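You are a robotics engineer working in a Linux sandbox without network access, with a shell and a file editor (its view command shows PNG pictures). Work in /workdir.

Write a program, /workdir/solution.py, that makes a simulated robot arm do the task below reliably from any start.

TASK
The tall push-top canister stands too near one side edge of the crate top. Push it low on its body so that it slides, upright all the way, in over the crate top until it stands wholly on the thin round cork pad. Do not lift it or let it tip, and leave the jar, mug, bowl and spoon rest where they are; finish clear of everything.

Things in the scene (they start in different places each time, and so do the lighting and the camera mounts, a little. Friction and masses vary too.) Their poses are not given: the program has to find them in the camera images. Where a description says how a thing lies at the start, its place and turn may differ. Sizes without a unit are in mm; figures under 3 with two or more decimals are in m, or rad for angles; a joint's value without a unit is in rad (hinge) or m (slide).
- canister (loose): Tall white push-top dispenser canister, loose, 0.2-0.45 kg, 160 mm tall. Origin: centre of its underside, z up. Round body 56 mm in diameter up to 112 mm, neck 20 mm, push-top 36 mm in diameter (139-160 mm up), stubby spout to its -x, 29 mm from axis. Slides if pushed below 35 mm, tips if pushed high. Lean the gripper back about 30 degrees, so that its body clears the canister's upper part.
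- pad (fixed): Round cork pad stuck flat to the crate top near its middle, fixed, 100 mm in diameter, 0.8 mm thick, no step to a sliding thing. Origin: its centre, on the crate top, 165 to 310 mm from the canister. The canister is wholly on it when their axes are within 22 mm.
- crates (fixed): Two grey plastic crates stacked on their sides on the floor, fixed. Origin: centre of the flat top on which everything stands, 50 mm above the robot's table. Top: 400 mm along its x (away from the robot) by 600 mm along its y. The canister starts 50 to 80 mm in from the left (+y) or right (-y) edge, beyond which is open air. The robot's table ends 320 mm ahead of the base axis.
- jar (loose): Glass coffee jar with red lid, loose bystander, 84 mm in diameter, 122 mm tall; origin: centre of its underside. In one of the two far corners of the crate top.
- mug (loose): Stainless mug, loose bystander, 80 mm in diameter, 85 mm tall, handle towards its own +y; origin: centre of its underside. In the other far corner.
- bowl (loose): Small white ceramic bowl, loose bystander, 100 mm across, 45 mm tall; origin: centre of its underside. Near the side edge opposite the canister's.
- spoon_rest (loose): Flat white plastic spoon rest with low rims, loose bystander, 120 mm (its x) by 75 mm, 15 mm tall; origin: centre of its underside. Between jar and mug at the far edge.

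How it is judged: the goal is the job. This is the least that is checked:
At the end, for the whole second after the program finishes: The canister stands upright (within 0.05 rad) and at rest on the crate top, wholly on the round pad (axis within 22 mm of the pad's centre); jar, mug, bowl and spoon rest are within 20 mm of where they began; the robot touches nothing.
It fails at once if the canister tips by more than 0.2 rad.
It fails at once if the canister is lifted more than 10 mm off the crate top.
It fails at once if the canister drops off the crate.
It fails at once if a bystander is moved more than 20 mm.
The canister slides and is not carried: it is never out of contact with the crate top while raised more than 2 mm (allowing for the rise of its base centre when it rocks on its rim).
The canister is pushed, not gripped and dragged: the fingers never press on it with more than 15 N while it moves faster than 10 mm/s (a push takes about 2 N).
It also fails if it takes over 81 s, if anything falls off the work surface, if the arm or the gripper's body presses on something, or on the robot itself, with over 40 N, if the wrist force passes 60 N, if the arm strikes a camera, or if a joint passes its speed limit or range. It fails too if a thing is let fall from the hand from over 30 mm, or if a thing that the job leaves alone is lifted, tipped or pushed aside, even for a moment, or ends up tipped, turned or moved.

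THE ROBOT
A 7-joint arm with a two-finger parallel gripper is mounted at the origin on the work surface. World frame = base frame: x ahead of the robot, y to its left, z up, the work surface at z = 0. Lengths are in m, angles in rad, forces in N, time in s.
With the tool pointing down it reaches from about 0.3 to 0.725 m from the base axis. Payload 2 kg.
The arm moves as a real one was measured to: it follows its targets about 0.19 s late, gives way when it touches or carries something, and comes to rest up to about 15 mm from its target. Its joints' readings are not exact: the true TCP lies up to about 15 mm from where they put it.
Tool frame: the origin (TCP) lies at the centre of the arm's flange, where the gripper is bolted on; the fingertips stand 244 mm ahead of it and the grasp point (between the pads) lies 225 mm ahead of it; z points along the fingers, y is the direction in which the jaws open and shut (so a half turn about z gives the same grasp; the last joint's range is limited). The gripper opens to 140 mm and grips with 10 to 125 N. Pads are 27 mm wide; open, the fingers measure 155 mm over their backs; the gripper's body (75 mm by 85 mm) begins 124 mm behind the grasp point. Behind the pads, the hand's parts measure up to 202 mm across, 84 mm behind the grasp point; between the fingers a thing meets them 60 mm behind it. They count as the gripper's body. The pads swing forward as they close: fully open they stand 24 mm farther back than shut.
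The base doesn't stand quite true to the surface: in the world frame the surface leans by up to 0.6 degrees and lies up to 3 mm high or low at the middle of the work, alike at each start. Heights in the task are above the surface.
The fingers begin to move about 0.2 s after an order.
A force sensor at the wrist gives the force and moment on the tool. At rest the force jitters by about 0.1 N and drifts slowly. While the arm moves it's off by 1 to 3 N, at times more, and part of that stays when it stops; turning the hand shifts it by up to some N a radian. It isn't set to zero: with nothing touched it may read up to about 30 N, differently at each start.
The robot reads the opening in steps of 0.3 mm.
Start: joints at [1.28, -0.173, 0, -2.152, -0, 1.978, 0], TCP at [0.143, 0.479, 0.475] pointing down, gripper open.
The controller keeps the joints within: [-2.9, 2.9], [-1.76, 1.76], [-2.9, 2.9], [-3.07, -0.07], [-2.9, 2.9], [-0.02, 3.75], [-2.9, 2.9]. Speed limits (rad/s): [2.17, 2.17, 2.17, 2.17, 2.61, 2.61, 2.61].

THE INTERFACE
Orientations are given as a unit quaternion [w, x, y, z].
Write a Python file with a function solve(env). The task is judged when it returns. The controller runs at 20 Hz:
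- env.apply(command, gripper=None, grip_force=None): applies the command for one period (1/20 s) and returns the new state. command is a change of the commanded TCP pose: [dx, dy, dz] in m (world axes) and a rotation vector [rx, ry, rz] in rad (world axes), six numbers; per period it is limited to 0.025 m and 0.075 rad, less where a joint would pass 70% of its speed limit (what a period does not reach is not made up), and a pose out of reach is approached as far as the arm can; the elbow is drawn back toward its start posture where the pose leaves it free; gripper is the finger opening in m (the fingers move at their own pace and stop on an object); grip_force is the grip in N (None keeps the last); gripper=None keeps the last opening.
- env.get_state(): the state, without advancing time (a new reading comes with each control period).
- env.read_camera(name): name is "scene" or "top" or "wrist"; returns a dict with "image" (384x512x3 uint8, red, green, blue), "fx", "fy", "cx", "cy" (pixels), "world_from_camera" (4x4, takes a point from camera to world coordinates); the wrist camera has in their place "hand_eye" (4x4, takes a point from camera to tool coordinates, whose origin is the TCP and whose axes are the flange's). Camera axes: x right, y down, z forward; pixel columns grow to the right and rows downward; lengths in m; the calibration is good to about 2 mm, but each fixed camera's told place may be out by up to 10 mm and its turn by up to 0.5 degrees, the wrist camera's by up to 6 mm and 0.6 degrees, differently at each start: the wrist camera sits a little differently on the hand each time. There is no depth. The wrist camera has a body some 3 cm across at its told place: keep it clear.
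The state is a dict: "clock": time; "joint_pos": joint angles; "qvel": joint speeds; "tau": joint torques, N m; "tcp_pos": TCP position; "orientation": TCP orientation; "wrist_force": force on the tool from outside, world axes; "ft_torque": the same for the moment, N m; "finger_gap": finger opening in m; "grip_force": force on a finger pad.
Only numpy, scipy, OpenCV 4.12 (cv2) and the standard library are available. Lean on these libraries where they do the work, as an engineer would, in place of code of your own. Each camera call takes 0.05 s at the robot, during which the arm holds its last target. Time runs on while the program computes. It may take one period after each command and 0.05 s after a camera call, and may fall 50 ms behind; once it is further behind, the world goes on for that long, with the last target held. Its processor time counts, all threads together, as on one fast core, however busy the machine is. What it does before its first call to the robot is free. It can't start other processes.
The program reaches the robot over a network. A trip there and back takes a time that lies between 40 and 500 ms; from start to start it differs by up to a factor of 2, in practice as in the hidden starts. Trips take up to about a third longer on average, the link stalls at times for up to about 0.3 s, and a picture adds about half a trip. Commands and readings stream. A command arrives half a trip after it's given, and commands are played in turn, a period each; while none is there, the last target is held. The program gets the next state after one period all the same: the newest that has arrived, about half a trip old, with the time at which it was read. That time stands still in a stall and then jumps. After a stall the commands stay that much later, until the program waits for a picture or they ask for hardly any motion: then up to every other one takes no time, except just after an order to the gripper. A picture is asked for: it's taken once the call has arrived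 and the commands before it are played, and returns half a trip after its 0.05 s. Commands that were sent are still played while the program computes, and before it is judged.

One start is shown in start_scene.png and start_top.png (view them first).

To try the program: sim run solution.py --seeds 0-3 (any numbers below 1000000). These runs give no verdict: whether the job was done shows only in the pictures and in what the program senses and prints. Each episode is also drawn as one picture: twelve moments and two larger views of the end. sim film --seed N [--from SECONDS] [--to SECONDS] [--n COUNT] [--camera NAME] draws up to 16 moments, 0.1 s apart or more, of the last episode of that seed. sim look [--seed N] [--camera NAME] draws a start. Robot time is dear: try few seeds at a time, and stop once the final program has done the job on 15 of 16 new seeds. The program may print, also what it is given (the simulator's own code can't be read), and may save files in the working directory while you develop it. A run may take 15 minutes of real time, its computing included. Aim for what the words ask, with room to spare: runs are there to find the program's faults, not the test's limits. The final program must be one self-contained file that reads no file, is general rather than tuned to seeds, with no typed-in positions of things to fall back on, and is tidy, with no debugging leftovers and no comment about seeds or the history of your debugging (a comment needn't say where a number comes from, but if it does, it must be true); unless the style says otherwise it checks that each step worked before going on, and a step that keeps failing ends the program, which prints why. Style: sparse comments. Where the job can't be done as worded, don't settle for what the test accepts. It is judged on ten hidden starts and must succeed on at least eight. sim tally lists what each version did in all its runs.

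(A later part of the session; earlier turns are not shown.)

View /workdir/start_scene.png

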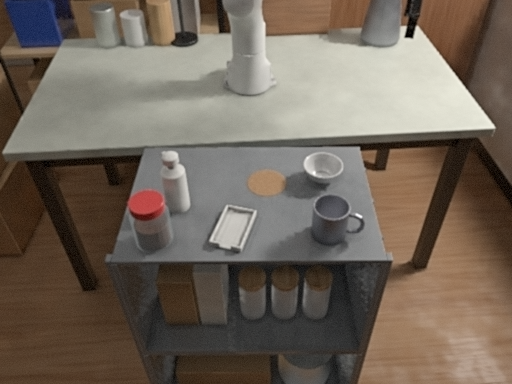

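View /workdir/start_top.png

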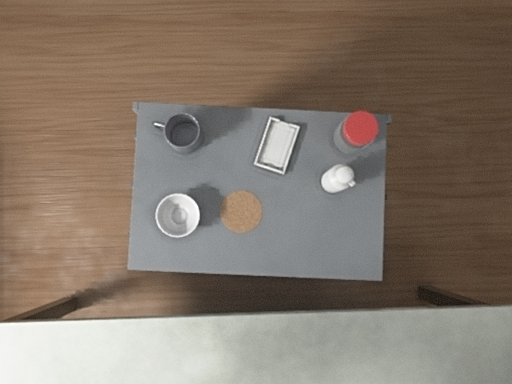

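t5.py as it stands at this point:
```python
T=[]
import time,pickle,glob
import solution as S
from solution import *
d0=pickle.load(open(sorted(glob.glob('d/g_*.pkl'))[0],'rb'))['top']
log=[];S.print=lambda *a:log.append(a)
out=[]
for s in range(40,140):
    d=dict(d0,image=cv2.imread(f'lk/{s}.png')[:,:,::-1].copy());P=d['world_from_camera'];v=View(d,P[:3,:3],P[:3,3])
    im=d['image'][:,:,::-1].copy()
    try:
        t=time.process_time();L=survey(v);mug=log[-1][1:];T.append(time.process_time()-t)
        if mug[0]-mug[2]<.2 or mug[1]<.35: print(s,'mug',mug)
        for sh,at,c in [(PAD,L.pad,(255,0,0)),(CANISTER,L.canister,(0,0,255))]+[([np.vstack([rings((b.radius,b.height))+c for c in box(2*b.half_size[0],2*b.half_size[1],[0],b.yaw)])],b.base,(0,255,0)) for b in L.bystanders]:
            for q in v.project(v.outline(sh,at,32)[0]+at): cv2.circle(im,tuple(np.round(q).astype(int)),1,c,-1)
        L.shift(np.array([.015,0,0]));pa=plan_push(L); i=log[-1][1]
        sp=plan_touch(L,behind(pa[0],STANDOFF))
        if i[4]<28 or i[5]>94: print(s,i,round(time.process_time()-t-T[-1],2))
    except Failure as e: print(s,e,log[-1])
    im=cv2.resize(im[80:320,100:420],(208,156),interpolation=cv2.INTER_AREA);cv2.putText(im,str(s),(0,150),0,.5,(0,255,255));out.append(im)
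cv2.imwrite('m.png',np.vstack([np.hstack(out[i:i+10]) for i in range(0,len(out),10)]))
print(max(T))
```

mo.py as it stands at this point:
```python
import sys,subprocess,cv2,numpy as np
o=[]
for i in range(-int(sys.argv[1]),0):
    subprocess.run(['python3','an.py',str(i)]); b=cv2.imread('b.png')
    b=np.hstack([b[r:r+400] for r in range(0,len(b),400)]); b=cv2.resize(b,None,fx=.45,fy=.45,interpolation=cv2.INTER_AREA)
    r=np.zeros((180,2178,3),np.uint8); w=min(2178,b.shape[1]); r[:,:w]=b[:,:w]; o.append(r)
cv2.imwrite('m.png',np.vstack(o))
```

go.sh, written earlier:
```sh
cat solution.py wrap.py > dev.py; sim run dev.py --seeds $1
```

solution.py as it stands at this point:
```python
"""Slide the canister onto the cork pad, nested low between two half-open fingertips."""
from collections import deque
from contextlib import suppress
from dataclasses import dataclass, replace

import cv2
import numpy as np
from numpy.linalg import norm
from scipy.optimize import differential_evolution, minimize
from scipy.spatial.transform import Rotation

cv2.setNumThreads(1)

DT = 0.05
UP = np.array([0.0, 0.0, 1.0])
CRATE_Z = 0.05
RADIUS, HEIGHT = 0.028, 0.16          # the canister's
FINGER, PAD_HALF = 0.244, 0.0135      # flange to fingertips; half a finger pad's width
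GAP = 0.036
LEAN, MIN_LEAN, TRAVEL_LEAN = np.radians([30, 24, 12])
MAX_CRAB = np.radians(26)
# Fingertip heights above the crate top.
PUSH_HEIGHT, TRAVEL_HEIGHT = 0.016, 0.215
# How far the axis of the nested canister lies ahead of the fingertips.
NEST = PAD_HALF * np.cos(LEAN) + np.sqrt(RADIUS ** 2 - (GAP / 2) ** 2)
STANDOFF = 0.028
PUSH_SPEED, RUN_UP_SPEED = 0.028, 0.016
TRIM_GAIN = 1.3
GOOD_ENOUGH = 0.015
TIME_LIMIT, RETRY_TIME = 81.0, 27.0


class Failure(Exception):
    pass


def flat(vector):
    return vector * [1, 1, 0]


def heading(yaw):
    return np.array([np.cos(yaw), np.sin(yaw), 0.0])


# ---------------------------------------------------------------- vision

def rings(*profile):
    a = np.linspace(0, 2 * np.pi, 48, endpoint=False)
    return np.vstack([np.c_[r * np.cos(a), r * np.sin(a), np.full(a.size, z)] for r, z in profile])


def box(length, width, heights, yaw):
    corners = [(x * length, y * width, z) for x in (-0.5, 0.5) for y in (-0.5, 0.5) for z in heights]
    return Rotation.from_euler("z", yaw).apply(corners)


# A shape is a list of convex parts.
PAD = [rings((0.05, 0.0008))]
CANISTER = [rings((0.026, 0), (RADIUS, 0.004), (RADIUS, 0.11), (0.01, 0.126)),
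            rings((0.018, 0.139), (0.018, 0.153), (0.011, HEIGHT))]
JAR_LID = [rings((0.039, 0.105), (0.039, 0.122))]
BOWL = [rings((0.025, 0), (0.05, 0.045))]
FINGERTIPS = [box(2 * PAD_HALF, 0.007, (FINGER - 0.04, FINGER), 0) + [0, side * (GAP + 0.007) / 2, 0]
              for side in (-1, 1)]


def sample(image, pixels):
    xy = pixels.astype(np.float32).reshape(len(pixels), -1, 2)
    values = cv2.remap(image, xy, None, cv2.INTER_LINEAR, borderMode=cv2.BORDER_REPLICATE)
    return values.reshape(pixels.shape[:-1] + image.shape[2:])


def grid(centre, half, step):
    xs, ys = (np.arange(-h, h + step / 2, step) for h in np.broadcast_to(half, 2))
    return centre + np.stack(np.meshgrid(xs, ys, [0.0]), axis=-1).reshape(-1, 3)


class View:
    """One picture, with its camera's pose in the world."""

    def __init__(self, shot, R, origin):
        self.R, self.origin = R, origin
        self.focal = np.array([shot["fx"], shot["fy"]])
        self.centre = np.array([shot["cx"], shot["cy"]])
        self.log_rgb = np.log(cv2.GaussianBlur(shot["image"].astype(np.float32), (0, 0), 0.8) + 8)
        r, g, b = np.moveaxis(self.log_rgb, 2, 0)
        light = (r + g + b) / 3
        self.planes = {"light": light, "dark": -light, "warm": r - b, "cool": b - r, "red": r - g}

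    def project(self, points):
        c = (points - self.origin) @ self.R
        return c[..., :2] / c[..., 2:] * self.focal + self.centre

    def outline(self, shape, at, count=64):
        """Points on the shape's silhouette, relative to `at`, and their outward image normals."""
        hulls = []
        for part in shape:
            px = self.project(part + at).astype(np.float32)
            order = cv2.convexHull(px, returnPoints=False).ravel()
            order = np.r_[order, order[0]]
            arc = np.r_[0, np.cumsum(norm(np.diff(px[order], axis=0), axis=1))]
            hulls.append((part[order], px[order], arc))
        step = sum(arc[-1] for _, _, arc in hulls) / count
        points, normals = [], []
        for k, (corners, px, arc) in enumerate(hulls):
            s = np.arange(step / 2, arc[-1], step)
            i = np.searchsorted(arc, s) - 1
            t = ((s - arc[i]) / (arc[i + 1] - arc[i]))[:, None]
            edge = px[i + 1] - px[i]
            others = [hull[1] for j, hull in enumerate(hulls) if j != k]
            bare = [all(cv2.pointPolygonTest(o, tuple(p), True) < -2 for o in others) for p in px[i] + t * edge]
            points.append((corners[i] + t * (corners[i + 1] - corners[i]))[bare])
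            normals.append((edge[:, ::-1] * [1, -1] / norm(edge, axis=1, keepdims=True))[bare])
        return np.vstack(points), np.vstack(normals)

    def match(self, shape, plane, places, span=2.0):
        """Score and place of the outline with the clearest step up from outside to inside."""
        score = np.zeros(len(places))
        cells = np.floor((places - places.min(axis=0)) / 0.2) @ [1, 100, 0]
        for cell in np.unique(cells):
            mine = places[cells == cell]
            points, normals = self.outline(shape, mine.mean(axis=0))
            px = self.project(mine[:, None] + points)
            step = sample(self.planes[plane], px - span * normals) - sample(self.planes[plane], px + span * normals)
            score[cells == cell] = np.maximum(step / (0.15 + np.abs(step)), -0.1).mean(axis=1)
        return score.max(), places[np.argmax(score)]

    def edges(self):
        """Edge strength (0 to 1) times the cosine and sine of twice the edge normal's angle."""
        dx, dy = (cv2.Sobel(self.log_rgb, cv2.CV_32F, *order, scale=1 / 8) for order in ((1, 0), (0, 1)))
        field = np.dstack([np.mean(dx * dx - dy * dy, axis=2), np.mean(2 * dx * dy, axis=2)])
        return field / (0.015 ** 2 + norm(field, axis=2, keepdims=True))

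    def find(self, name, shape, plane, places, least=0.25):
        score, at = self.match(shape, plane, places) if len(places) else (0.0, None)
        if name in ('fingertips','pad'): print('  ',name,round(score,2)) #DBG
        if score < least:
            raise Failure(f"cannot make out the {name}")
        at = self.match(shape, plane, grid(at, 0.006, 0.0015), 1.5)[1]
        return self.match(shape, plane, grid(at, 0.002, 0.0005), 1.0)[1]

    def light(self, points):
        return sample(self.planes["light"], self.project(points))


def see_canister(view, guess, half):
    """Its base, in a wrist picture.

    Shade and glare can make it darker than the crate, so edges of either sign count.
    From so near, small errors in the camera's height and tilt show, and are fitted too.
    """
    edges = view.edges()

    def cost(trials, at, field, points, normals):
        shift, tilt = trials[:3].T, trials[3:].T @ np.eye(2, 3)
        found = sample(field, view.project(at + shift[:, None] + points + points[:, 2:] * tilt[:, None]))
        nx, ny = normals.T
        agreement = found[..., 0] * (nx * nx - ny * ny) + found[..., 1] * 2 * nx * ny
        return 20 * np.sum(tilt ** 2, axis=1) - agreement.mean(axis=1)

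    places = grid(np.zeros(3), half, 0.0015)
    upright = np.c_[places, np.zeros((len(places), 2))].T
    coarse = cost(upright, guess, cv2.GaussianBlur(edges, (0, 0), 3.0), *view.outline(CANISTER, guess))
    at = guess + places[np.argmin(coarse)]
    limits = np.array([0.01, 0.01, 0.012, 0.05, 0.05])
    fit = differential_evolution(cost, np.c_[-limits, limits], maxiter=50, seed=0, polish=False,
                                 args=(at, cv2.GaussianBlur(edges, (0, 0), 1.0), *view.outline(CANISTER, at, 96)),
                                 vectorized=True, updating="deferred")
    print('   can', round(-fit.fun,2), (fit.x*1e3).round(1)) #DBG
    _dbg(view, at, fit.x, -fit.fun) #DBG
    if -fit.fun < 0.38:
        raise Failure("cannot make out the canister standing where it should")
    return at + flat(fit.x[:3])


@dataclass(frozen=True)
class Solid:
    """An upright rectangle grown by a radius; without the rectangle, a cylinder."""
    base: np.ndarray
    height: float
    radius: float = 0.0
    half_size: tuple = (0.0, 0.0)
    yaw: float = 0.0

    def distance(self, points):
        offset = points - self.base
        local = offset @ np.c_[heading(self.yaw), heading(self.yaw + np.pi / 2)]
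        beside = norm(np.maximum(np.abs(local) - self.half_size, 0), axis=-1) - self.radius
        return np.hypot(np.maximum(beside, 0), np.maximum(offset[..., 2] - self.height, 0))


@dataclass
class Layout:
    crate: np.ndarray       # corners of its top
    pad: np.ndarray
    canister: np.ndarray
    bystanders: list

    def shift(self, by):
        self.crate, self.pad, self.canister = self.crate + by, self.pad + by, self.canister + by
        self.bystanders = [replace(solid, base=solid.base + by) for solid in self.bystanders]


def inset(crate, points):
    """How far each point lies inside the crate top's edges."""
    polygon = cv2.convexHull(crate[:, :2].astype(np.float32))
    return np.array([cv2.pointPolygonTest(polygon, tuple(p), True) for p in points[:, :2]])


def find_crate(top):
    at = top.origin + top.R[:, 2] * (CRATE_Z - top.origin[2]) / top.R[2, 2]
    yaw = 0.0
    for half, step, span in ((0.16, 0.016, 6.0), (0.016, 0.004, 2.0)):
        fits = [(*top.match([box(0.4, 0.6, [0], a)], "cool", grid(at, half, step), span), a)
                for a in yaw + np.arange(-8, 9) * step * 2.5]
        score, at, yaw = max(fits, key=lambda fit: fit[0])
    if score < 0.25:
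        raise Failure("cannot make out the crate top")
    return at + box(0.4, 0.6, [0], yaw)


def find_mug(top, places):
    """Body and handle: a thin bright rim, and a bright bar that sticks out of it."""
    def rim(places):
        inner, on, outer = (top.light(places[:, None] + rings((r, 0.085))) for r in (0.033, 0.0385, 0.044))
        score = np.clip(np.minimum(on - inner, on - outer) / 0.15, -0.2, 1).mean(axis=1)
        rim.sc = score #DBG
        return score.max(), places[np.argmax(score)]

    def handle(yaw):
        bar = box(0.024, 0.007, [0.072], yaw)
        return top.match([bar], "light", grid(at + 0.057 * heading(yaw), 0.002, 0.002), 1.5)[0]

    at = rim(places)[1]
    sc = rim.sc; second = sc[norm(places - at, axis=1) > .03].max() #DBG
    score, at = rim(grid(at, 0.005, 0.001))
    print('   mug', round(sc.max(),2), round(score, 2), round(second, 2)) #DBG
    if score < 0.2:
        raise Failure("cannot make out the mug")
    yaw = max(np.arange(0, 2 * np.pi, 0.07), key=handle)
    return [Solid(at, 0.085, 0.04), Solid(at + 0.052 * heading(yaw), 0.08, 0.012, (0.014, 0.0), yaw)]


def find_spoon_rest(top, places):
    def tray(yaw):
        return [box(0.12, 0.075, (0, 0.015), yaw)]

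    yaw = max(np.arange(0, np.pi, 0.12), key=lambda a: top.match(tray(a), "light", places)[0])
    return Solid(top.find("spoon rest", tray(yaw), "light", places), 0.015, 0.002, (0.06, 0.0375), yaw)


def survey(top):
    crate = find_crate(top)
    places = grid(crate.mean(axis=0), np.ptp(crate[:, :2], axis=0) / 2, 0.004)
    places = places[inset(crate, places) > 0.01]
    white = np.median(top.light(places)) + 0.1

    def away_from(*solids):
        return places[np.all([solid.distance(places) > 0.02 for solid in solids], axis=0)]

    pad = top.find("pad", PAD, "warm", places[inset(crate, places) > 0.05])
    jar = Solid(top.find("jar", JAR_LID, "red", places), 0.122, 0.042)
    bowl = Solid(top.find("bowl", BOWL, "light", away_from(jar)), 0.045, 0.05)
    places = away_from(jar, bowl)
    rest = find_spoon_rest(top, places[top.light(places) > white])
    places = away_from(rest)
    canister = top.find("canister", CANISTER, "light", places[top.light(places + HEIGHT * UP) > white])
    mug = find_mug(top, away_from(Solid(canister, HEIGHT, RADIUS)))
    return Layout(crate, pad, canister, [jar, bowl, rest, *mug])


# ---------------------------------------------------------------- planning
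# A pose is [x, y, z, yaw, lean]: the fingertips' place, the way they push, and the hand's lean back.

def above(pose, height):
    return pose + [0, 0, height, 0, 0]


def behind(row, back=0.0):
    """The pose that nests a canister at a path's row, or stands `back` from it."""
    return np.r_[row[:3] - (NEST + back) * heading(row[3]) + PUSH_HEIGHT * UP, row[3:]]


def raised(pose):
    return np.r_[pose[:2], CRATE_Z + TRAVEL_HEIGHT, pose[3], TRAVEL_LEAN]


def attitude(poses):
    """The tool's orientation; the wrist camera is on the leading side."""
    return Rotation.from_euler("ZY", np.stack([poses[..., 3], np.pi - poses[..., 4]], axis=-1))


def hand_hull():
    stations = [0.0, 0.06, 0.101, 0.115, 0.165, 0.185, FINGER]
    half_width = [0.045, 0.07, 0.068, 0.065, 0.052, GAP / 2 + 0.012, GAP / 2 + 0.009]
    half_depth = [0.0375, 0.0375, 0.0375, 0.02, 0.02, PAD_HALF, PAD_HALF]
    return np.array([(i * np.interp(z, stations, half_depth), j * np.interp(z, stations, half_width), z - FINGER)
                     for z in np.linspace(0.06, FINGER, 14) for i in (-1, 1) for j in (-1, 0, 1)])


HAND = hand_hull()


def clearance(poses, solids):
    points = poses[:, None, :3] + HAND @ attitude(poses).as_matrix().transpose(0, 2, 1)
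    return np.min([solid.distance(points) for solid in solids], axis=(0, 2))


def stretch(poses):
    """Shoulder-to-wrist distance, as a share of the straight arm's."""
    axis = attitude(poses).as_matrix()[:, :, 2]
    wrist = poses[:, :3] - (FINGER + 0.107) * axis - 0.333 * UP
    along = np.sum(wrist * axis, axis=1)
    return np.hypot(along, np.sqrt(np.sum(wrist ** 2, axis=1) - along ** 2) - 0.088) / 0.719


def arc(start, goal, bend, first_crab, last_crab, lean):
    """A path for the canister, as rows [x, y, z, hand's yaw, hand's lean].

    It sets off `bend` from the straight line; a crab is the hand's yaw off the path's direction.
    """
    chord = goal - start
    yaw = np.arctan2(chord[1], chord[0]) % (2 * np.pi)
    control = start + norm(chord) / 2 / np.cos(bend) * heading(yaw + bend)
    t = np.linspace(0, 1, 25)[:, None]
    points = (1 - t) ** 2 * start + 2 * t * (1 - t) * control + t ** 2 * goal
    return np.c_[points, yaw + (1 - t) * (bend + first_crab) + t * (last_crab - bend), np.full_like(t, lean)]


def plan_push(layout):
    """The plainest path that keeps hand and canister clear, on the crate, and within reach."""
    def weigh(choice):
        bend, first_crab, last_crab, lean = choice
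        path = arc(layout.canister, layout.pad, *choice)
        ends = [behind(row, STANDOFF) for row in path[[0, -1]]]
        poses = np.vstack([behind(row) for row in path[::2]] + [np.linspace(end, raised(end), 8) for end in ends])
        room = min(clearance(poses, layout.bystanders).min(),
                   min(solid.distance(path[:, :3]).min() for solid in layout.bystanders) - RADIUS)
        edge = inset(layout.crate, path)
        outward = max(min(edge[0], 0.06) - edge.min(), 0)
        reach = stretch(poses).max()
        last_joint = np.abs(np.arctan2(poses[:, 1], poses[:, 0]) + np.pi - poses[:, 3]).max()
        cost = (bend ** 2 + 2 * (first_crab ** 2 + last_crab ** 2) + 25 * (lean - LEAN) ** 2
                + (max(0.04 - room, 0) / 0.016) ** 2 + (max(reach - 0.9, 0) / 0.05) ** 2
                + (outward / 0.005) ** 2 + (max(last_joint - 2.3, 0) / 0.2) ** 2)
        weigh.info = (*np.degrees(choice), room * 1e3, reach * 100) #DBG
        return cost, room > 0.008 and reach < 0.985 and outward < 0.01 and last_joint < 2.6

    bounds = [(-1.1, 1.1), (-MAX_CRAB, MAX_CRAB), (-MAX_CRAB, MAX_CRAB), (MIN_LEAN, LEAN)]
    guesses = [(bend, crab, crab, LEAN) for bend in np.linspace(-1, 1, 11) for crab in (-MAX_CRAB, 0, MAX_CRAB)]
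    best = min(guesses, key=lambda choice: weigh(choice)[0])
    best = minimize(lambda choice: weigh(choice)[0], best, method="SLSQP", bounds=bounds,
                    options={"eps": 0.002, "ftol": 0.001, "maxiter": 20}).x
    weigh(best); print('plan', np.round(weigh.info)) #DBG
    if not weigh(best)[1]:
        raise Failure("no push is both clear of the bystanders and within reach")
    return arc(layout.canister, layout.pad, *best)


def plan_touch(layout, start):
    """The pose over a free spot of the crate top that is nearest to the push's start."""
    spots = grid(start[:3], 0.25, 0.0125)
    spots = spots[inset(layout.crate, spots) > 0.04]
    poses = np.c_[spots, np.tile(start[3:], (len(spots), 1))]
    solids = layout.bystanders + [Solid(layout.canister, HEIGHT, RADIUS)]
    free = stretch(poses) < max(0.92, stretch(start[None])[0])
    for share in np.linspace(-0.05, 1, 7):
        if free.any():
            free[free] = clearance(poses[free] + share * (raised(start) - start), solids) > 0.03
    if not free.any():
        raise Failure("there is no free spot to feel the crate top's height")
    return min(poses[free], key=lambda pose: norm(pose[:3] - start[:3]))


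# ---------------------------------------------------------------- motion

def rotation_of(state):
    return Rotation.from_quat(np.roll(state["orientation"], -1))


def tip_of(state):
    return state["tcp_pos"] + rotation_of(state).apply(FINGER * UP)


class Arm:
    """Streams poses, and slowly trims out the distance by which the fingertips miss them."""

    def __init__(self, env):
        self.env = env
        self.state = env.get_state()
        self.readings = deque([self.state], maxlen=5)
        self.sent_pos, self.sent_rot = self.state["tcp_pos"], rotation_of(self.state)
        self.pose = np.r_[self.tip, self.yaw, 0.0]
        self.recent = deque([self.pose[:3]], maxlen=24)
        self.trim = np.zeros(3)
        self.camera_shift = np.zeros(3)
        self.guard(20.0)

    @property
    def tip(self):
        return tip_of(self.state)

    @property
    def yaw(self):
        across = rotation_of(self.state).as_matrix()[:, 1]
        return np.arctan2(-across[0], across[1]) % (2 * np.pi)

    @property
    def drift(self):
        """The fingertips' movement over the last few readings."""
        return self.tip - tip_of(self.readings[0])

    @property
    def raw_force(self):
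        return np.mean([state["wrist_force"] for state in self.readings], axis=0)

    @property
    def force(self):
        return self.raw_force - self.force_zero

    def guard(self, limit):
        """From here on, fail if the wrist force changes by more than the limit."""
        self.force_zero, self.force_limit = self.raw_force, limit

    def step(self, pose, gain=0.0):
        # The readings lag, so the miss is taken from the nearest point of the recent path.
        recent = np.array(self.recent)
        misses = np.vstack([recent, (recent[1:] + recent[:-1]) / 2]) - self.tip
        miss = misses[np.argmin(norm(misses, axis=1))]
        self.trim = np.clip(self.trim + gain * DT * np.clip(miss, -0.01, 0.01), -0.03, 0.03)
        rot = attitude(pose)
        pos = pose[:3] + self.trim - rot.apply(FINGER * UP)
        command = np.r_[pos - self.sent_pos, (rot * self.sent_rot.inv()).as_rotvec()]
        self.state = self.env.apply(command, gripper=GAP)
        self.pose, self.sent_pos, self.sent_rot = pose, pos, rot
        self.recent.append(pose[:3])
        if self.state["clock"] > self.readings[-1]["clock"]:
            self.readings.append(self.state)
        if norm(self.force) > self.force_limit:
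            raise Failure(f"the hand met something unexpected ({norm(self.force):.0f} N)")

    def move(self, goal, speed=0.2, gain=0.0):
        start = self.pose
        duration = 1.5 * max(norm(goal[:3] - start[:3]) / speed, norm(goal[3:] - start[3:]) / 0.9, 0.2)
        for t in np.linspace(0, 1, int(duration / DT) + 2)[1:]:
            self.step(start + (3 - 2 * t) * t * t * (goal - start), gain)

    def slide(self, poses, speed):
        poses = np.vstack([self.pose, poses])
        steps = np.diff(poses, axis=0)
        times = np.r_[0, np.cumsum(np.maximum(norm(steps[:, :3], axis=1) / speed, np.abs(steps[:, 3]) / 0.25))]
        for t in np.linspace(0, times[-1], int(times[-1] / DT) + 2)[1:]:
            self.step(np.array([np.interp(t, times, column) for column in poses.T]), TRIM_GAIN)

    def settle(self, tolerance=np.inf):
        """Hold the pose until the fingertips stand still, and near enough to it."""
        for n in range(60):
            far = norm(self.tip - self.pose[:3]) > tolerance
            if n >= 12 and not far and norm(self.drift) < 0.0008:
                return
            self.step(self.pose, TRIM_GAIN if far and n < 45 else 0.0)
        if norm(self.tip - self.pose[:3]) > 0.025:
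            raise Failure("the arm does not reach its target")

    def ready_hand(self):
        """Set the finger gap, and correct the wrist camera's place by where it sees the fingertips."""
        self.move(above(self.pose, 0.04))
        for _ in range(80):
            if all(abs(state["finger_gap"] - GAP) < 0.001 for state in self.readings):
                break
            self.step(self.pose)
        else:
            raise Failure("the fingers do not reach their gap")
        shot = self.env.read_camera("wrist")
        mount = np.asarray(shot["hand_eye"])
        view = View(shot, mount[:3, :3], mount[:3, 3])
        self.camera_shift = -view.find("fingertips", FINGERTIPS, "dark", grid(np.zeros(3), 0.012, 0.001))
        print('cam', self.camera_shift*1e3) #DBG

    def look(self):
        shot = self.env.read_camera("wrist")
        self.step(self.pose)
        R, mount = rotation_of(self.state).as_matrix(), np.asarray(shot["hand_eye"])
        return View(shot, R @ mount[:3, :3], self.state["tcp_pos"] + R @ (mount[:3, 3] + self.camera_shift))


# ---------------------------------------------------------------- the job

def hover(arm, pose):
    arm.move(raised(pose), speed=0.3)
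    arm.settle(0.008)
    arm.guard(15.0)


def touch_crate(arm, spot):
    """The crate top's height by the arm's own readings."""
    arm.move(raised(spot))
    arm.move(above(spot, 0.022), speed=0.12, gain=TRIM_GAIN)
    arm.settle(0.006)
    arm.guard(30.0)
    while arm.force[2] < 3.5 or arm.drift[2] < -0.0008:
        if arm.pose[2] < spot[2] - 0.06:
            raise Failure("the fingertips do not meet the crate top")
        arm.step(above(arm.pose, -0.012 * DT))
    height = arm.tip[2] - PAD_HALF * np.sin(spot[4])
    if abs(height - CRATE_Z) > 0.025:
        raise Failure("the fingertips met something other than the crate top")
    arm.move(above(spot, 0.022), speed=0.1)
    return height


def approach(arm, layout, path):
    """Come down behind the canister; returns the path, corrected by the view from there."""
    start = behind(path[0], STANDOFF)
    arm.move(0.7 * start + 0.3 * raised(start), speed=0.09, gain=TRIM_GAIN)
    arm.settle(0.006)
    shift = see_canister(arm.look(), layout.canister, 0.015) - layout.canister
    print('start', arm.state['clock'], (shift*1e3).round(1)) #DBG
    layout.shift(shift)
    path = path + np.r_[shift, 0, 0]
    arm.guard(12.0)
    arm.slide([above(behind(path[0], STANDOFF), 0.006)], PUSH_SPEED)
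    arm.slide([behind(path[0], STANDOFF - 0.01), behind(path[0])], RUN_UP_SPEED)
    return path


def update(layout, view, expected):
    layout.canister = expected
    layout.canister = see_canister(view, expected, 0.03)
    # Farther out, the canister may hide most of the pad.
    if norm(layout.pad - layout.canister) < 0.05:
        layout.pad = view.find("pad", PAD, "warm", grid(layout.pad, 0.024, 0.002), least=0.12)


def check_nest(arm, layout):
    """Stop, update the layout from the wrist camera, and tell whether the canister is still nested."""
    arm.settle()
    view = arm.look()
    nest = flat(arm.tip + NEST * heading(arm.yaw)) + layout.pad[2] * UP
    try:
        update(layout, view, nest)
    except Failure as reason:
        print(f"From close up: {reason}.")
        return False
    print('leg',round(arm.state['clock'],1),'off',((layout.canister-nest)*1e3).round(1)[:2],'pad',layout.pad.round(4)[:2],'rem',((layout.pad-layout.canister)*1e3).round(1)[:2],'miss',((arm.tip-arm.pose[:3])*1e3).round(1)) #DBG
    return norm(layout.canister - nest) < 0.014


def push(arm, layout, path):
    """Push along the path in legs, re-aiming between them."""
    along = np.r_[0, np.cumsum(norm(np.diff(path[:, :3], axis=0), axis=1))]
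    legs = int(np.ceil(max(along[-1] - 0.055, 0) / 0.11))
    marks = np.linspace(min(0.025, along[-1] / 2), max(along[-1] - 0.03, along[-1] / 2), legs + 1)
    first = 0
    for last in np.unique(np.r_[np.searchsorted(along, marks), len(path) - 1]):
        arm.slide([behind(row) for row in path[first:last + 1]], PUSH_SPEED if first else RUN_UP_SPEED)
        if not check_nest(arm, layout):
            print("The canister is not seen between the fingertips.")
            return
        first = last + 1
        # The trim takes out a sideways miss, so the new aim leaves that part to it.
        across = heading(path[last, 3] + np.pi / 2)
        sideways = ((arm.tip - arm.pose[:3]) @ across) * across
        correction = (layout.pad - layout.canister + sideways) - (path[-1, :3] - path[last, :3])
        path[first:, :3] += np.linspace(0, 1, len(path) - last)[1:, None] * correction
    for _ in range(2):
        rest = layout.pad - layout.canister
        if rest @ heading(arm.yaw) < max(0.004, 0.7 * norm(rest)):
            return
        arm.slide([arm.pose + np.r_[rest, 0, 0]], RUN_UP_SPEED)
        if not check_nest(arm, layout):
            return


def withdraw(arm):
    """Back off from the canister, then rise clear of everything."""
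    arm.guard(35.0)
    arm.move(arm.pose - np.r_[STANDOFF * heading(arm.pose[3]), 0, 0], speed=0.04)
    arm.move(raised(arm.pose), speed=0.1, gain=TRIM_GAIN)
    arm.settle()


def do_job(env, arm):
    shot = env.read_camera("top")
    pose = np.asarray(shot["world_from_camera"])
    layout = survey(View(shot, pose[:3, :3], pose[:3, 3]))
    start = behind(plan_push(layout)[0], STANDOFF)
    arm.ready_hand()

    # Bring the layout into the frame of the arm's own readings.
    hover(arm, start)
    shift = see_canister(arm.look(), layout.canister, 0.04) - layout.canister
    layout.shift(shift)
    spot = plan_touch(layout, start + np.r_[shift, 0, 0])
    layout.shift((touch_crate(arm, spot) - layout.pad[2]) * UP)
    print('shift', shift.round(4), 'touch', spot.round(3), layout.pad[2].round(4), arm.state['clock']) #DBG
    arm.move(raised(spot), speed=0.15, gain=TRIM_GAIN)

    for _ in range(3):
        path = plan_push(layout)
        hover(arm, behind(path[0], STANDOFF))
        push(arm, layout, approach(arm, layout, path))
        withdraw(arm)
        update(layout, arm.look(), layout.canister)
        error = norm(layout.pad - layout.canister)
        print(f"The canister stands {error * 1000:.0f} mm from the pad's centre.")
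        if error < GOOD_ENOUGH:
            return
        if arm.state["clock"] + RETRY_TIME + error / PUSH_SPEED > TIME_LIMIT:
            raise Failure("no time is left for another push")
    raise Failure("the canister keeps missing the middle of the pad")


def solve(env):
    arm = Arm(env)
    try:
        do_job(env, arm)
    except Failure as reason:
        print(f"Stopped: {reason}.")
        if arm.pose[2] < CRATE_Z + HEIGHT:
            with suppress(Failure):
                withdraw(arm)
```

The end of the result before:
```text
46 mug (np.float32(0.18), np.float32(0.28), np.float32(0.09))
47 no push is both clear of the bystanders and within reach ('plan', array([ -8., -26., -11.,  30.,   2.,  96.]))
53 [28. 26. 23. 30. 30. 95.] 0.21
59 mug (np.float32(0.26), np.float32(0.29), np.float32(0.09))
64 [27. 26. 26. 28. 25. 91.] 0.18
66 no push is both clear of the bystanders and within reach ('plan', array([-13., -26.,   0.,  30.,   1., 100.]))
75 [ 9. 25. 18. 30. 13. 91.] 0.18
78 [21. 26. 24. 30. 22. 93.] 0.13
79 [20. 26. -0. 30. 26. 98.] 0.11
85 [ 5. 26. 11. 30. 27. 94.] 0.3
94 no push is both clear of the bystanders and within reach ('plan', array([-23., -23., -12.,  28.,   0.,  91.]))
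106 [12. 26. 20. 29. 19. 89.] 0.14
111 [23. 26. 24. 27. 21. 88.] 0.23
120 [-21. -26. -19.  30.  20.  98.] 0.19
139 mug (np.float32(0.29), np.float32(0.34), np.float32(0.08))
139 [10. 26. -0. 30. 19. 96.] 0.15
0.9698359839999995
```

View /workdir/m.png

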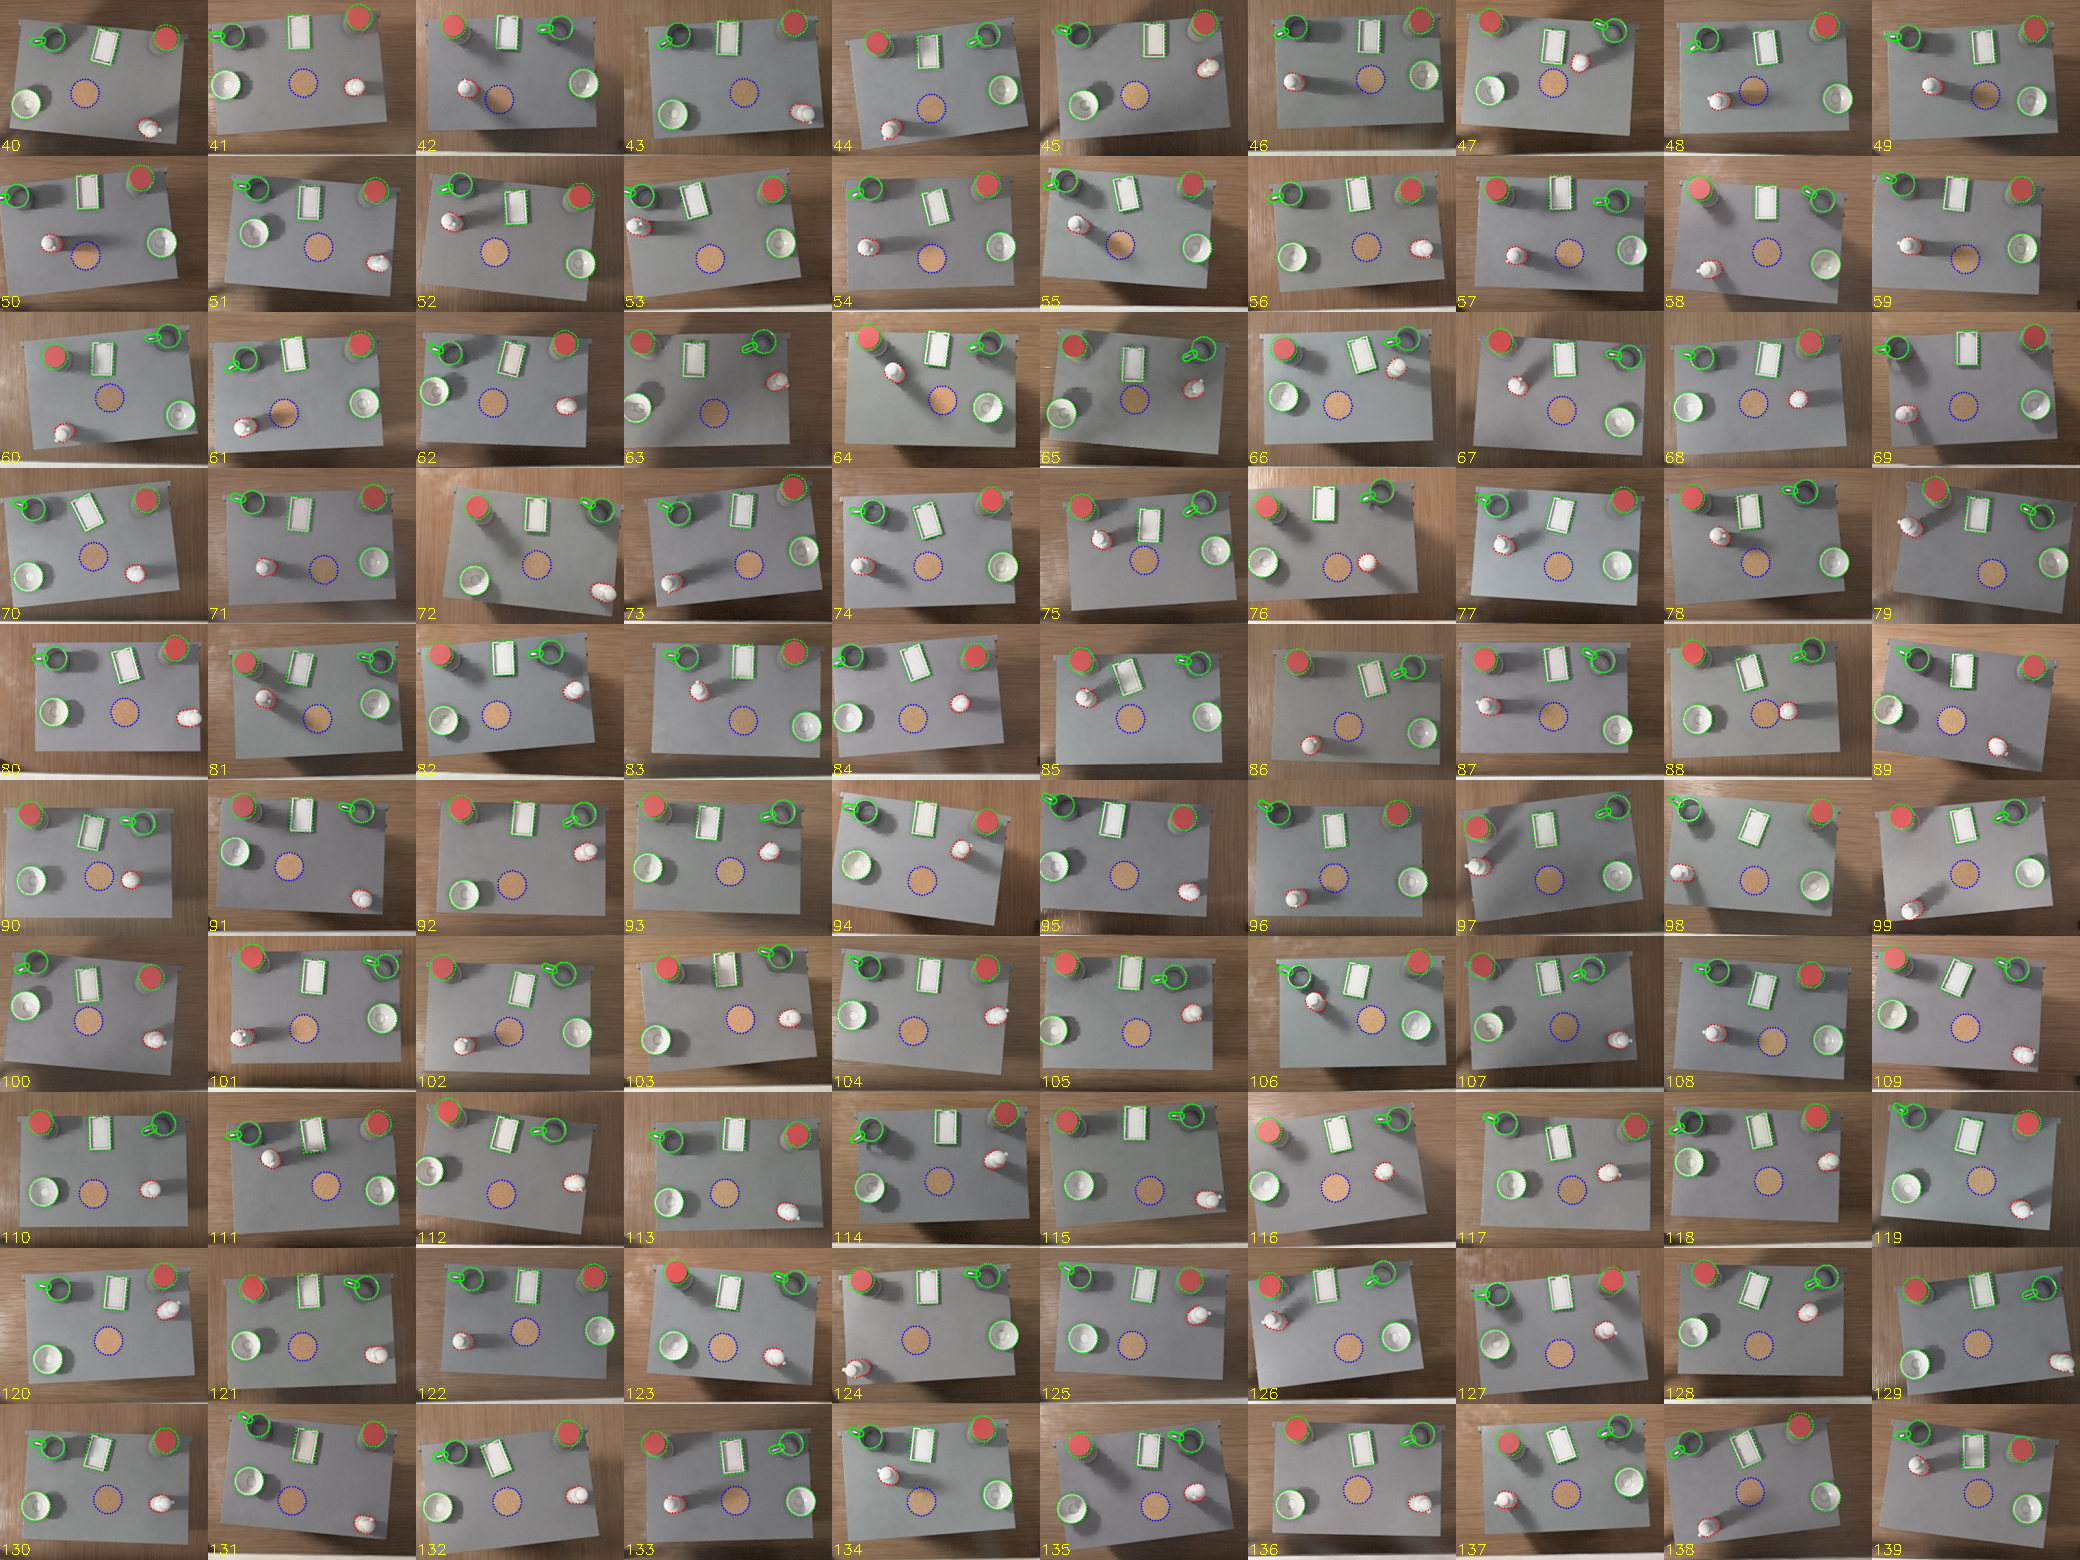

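```bash
cd /workdir; python3 - <<'E'
s=open('solution.py').read()
def rep(a,b):
    global s
    assert a in s,a
    s=s.replace(a,b)
rep("""        return np.hypot(np.maximum(beside, 0), np.maximum(offset[..., 2] - self.height, 0))
""","""        over = offset[..., 2] - self.height
        return np.hypot(np.maximum(beside, 0), np.maximum(over, 0)) + np.minimum(np.maximum(beside, over), 0)
""")
rep("if score < 0.2:","if score < 0.15:")
rep("""                + (outward / 0.005)""","""                + (max(0.014 - room, 0) / 0.004) ** 2 + (max(reach - 0.97, 0) / 0.008) ** 2
                + (outward / 0.005)""")
open('solution.py','w').write(s)
E
OMP_NUM_THREADS=1 python3 t5.py;  sh go.sh 75,120,106,94 | grep -v '^ *\(pad\|fingertips\|cam\)'; python3 mo.py 4; sim tally | tail -2
```

View /workdir/m.png

View /workdir/a.png

```text
46 mug (np.float32(0.18), np.float32(0.28), np.float32(0.09))
47 no push is both clear of the bystanders and within reach ('plan', array([ -6., -26.,  -9.,  30.,   3.,  97.]))
53 [28. 26. 23. 30. 30. 95.] 0.21
59 mug (np.float32(0.26), np.float32(0.29), np.float32(0.09))
64 [27. 26. 26. 28. 25. 91.] 0.15
66 no push is both clear of the bystanders and within reach ('plan', array([-18., -26.,  -0.,  30.,  -2.,  99.]))
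75 [ 9. 25. 18. 30. 13. 91.] 0.18
78 [21. 26. 24. 30. 22. 93.] 0.2
79 [22. 26. -0. 30. 23. 97.] 0.2
85 [ 5. 26. 11. 30. 27. 94.] 0.23
94 [-60. -26. -26.  24.   9.  94.] 0.25
106 [12. 26. 20. 29. 19. 89.] 0.2
111 [23. 26. 24. 27. 21. 88.] 0.27
120 [-23. -26. -20.  30.  17.  97.] 0.15
139 mug (np.float32(0.29), np.float32(0.34), np.float32(0.08))
139 [10. 26. -0. 30. 19. 96.] 0.14
0.8530957829999988
seed 75: ran (39.94 s, 0.61 s of it while the program computed)
  peaks (forces smoothed over 0.04 s; joint_speed as a share of its limit): {'wrist_N': 5.6, 'joint_speed': 0.27}
  printed:
       mug 0.59 0.97 0.13
    plan [10. 22. 21. 30. 14. 90.]
       can 0.8 [  4.2  -1.5  -2.  -21.9   5.4]
    shift [ 0.0197 -0.007   0.    ] touch [0.646 0.196 0.066 4.813 0.524] 0.0546 13.4833
    plan [ 7. 26. 16. 30. 16. 92.]
       can 0.73 [  3.9  -3.   -3.7 -23.7   0.5]
    start 19.8333 [-2.1  3.   0. ]
       can 0.65 [  2.8  -0.4  -1.3 -24.5   4.3]
    leg 26.2 off [-0.2 -0.4] pad [ 0.5793 -0.018 ] rem [ -64.4 -123.4] miss [ 2.6  5.  -0. ]
       can 0.71 [  3.4  -1.7  -2.4 -27.9  -1. ]
    leg 31.3 off [ 0.4 -0.2] pad [ 0.5768 -0.016 ] rem [-19.5 -18. ] miss [1.6 1.1 0.6]
       can 0.73 [  3.   -2.4  -2.5 -24.3   1.5]
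    leg 33.1 off [ 0.  -0.9] pad [ 0.5763 -0.017 ] rem [-1.2  0.9] miss [1.4 0.2 0.4]
       can 0.78 [  1.5  -1.4  -9.8 -19.3  11.7]
    The canister stands 1 mm from the pad's centre.
    d/r_1799218743412925358.pkl
seed 120: ran (49.09 s, 0.59 s of it while the program computed)
  peaks (forces smoothed over 0.04 s; joint_speed as a share of its limit): {'wrist_N': 6.07, 'joint_speed': 0.27}
  printed:
       mug 0.5 0.62 0.09
    plan [-22. -26. -18.  29.  21.  96.]
       can 0.77 [ 0.   0.3 -6.9 -1.4  4.1]
    shift [-0.001  -0.0007  0.    ] touch [ 0.6   -0.312  0.066  1.206  0.515] 0.0487 17.9083
    plan [-21. -26. -18.  29.  21.  96.]
       can 0.67 [ 0.9 -1.  -3.1 -5.  21.3]
    start 25.8333 [0.9 2.  0. ]
       can 0.55 [ 0.8 -0.9 -1.  -2.3 10.4]
    leg 32.7 off [0.8 2.1] pad [ 0.5579 -0.0498] rem [-103.5  176.2] miss [ 4.3 -4.5  0.4]
       can 0.61 [ 0.2 -2.1 -1.9 -1.9 22.1]
    leg 36.6 off [0.2 0.9] pad [ 0.5579 -0.0498] rem [-72.8  90.9] miss [ 1.1 -0.6  0.1]
       can 0.63 [-0.1 -1.3 -2.3 -2.3 23.4]
    leg 40.9 off [-0.1  1.7] pad [ 0.5599 -0.0498] rem [-10.2  12. ] miss [-2.1  0.1 -0. ]
       can 0.65 [-0.7 -1.1 -2.8 -4.6 24.9]
    leg 42.4 off [-0.7  1.9] pad [ 0.5599 -0.0498] rem [ 0.9 -0.6] miss [-0.8  1.2  0. ]
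       can 0.76 [-1.3 -0.9 -7.9  6.1  0.2]
    The canister stands 2 mm from the pad's centre.
    d/r_1799218751797545713.pkl
seed 106: ran (42.83 s, 0.65 s of it while the program computed)
  peaks (forces smoothed over 0.04 s; joint_speed as a share of its limit): {'wrist_N': 5.65, 'joint_speed': 0.32}
  printed:
       mug 0.82 0.98 0.11
    plan [12. 26. 19. 30. 20. 87.]
       can 0.73 [  0.8  -0.9   4.5 -25.8  17.8]
    shift [ 0.0118 -0.0049  0.    ] touch [0.644 0.172 0.066 5.04  0.517] 0.0543 14.1417
    plan [12. 26. 18. 29. 20. 88.]
       can 0.78 [  3.   -0.5   1.7 -29.2   3.7]
    start 20.2667 [-3.   5.5  0. ]
       can 0.61 [  1.5   3.2   0.7 -27.1  -1.3]
    leg 26.6 off [-0.   0.2] pad [ 0.5947 -0.0868] rem [ -66.4 -173. ] miss [ 3.9  4.4 -0.1]
       can 0.65 [  2.8   2.1   1.2 -24.2  -9.5]
    leg 30.5 off [-0.2  0.6] pad [ 0.5947 -0.0868] rem [-46.4 -97.4] miss [ 2.5  4.6 -1.1]
       can 0.69 [  3.3   1.6   1.7 -29.5   1.6]
    leg 34.3 off [0.3 0.1] pad [ 0.5947 -0.0848] rem [-13.4 -16.9] miss [-0.   0.2 -0.2]
       can 0.67 [  3.4  -0.6   2.1 -29.2   8.4]
    leg 36.0 off [ 0.4 -0.6] pad [ 0.5952 -0.0853] rem [0.1 1.2] miss [ 0.3 -0.7  0.4]
       can 0.82 [  0.8  -0.9   0.3 -19.   15.9]
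    The canister stands 2 mm from the pad's centre.
    d/r_1799218748403224761.pkl
seed 94: ran (70.08 s, 0.66 s of it while the program computed)
  peaks (forces smoothed over 0.04 s; joint_speed as a share of its limit): {'wrist_N': 7.37, 'joint_speed': 0.26}
  printed:
       mug 0.8 0.87 0.08
    plan [-59. -26. -26.  24.   8.  90.]
       can 0.71 [-1.4  0.2 -4.7  6.5 -3.7]
    shift [ 0.0021 -0.0098  0.    ] touch [ 0.583 -0.181  0.066  0.8    0.419] 0.0506 18.0
    plan [-59. -26. -26.  24.   8.  91.]
       can 0.68 [ 2.8  1.3 -5.2 -7.7 16.4]
    start 24.6667 [1.3 2.8 0. ]
       can 0.62 [ 0.7 -0.2 -3.8 -2.7 21.2]
    leg 31.0 off [0.7 1.3] pad [0.5292 0.0053] rem [-120.1  108.7] miss [ 1.8 -6.5 -0.1]
       can 0.61 [-1.9 -0.7 -5.2 -2.4 28.1]
    leg 35.6 off [-1.9  0.8] pad [0.5292 0.0053] rem [-108.6   17.6] miss [ 1.9 -1.3 -0.2]
       can 0.71 [ -0.5  -2.7  -4.1 -12.3  23.9]
    leg 41.2 off [ 1.  18.3] pad [0.5317 0.0053] rem [-32.7 -14.5] miss [ 8.1 -8.1 -4.8]
    The canister is not seen between the fingertips.
       can 0.73 [-1.6  0.9 -6.9 -0.2  0.1]
    The canister stands 37 mm from the pad's centre.
    plan [ 8. 11.  7. 25. 54. 91.]
       can 0.7 [  2.9  -2.8  -1.5 -28.8  20.1]
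    start 54.7667 [2.9 1.7 0. ]
       can 0.69 [  3.6  -4.   -1.6 -35.4  19.6]
    leg 61.0 off [ 0.6 -1. ] pad [0.5341 0.006 ] rem [-27.3  -2.8] miss [8.8 1.3 0.8]
       can 0.73 [  2.1  -3.8  -2.5 -24.2  16.9]
    leg 63.0 off [-0.9 -0.8] pad [0.5321 0.0055] rem [6.7 3.8] miss [-0.6  0.1  0.1]
       can 0.75 [-1.2 -0.9 -5.9  3.5 20.6]
    The canister stands 9 mm from the pad's centre.
    d/r_1799218771293483611.pkl
seed 75 drawn, picture: /workdir/pics/film_24_75.png
seed 94 drawn, picture: /workdir/pics/film_24_94.png
seed 106 drawn, picture: /workdir/pics/film_24_106.png
seed 120 drawn, picture: /workdir/pics/film_24_120.png
4 run
version 7, dev.py: 4 runs, on seeds 75,94,106,120; peak wrist force 7 N, highest fall 0 mm, largest shift of a thing to be left alone 0 mm
The program as it stands hasn't run.
```

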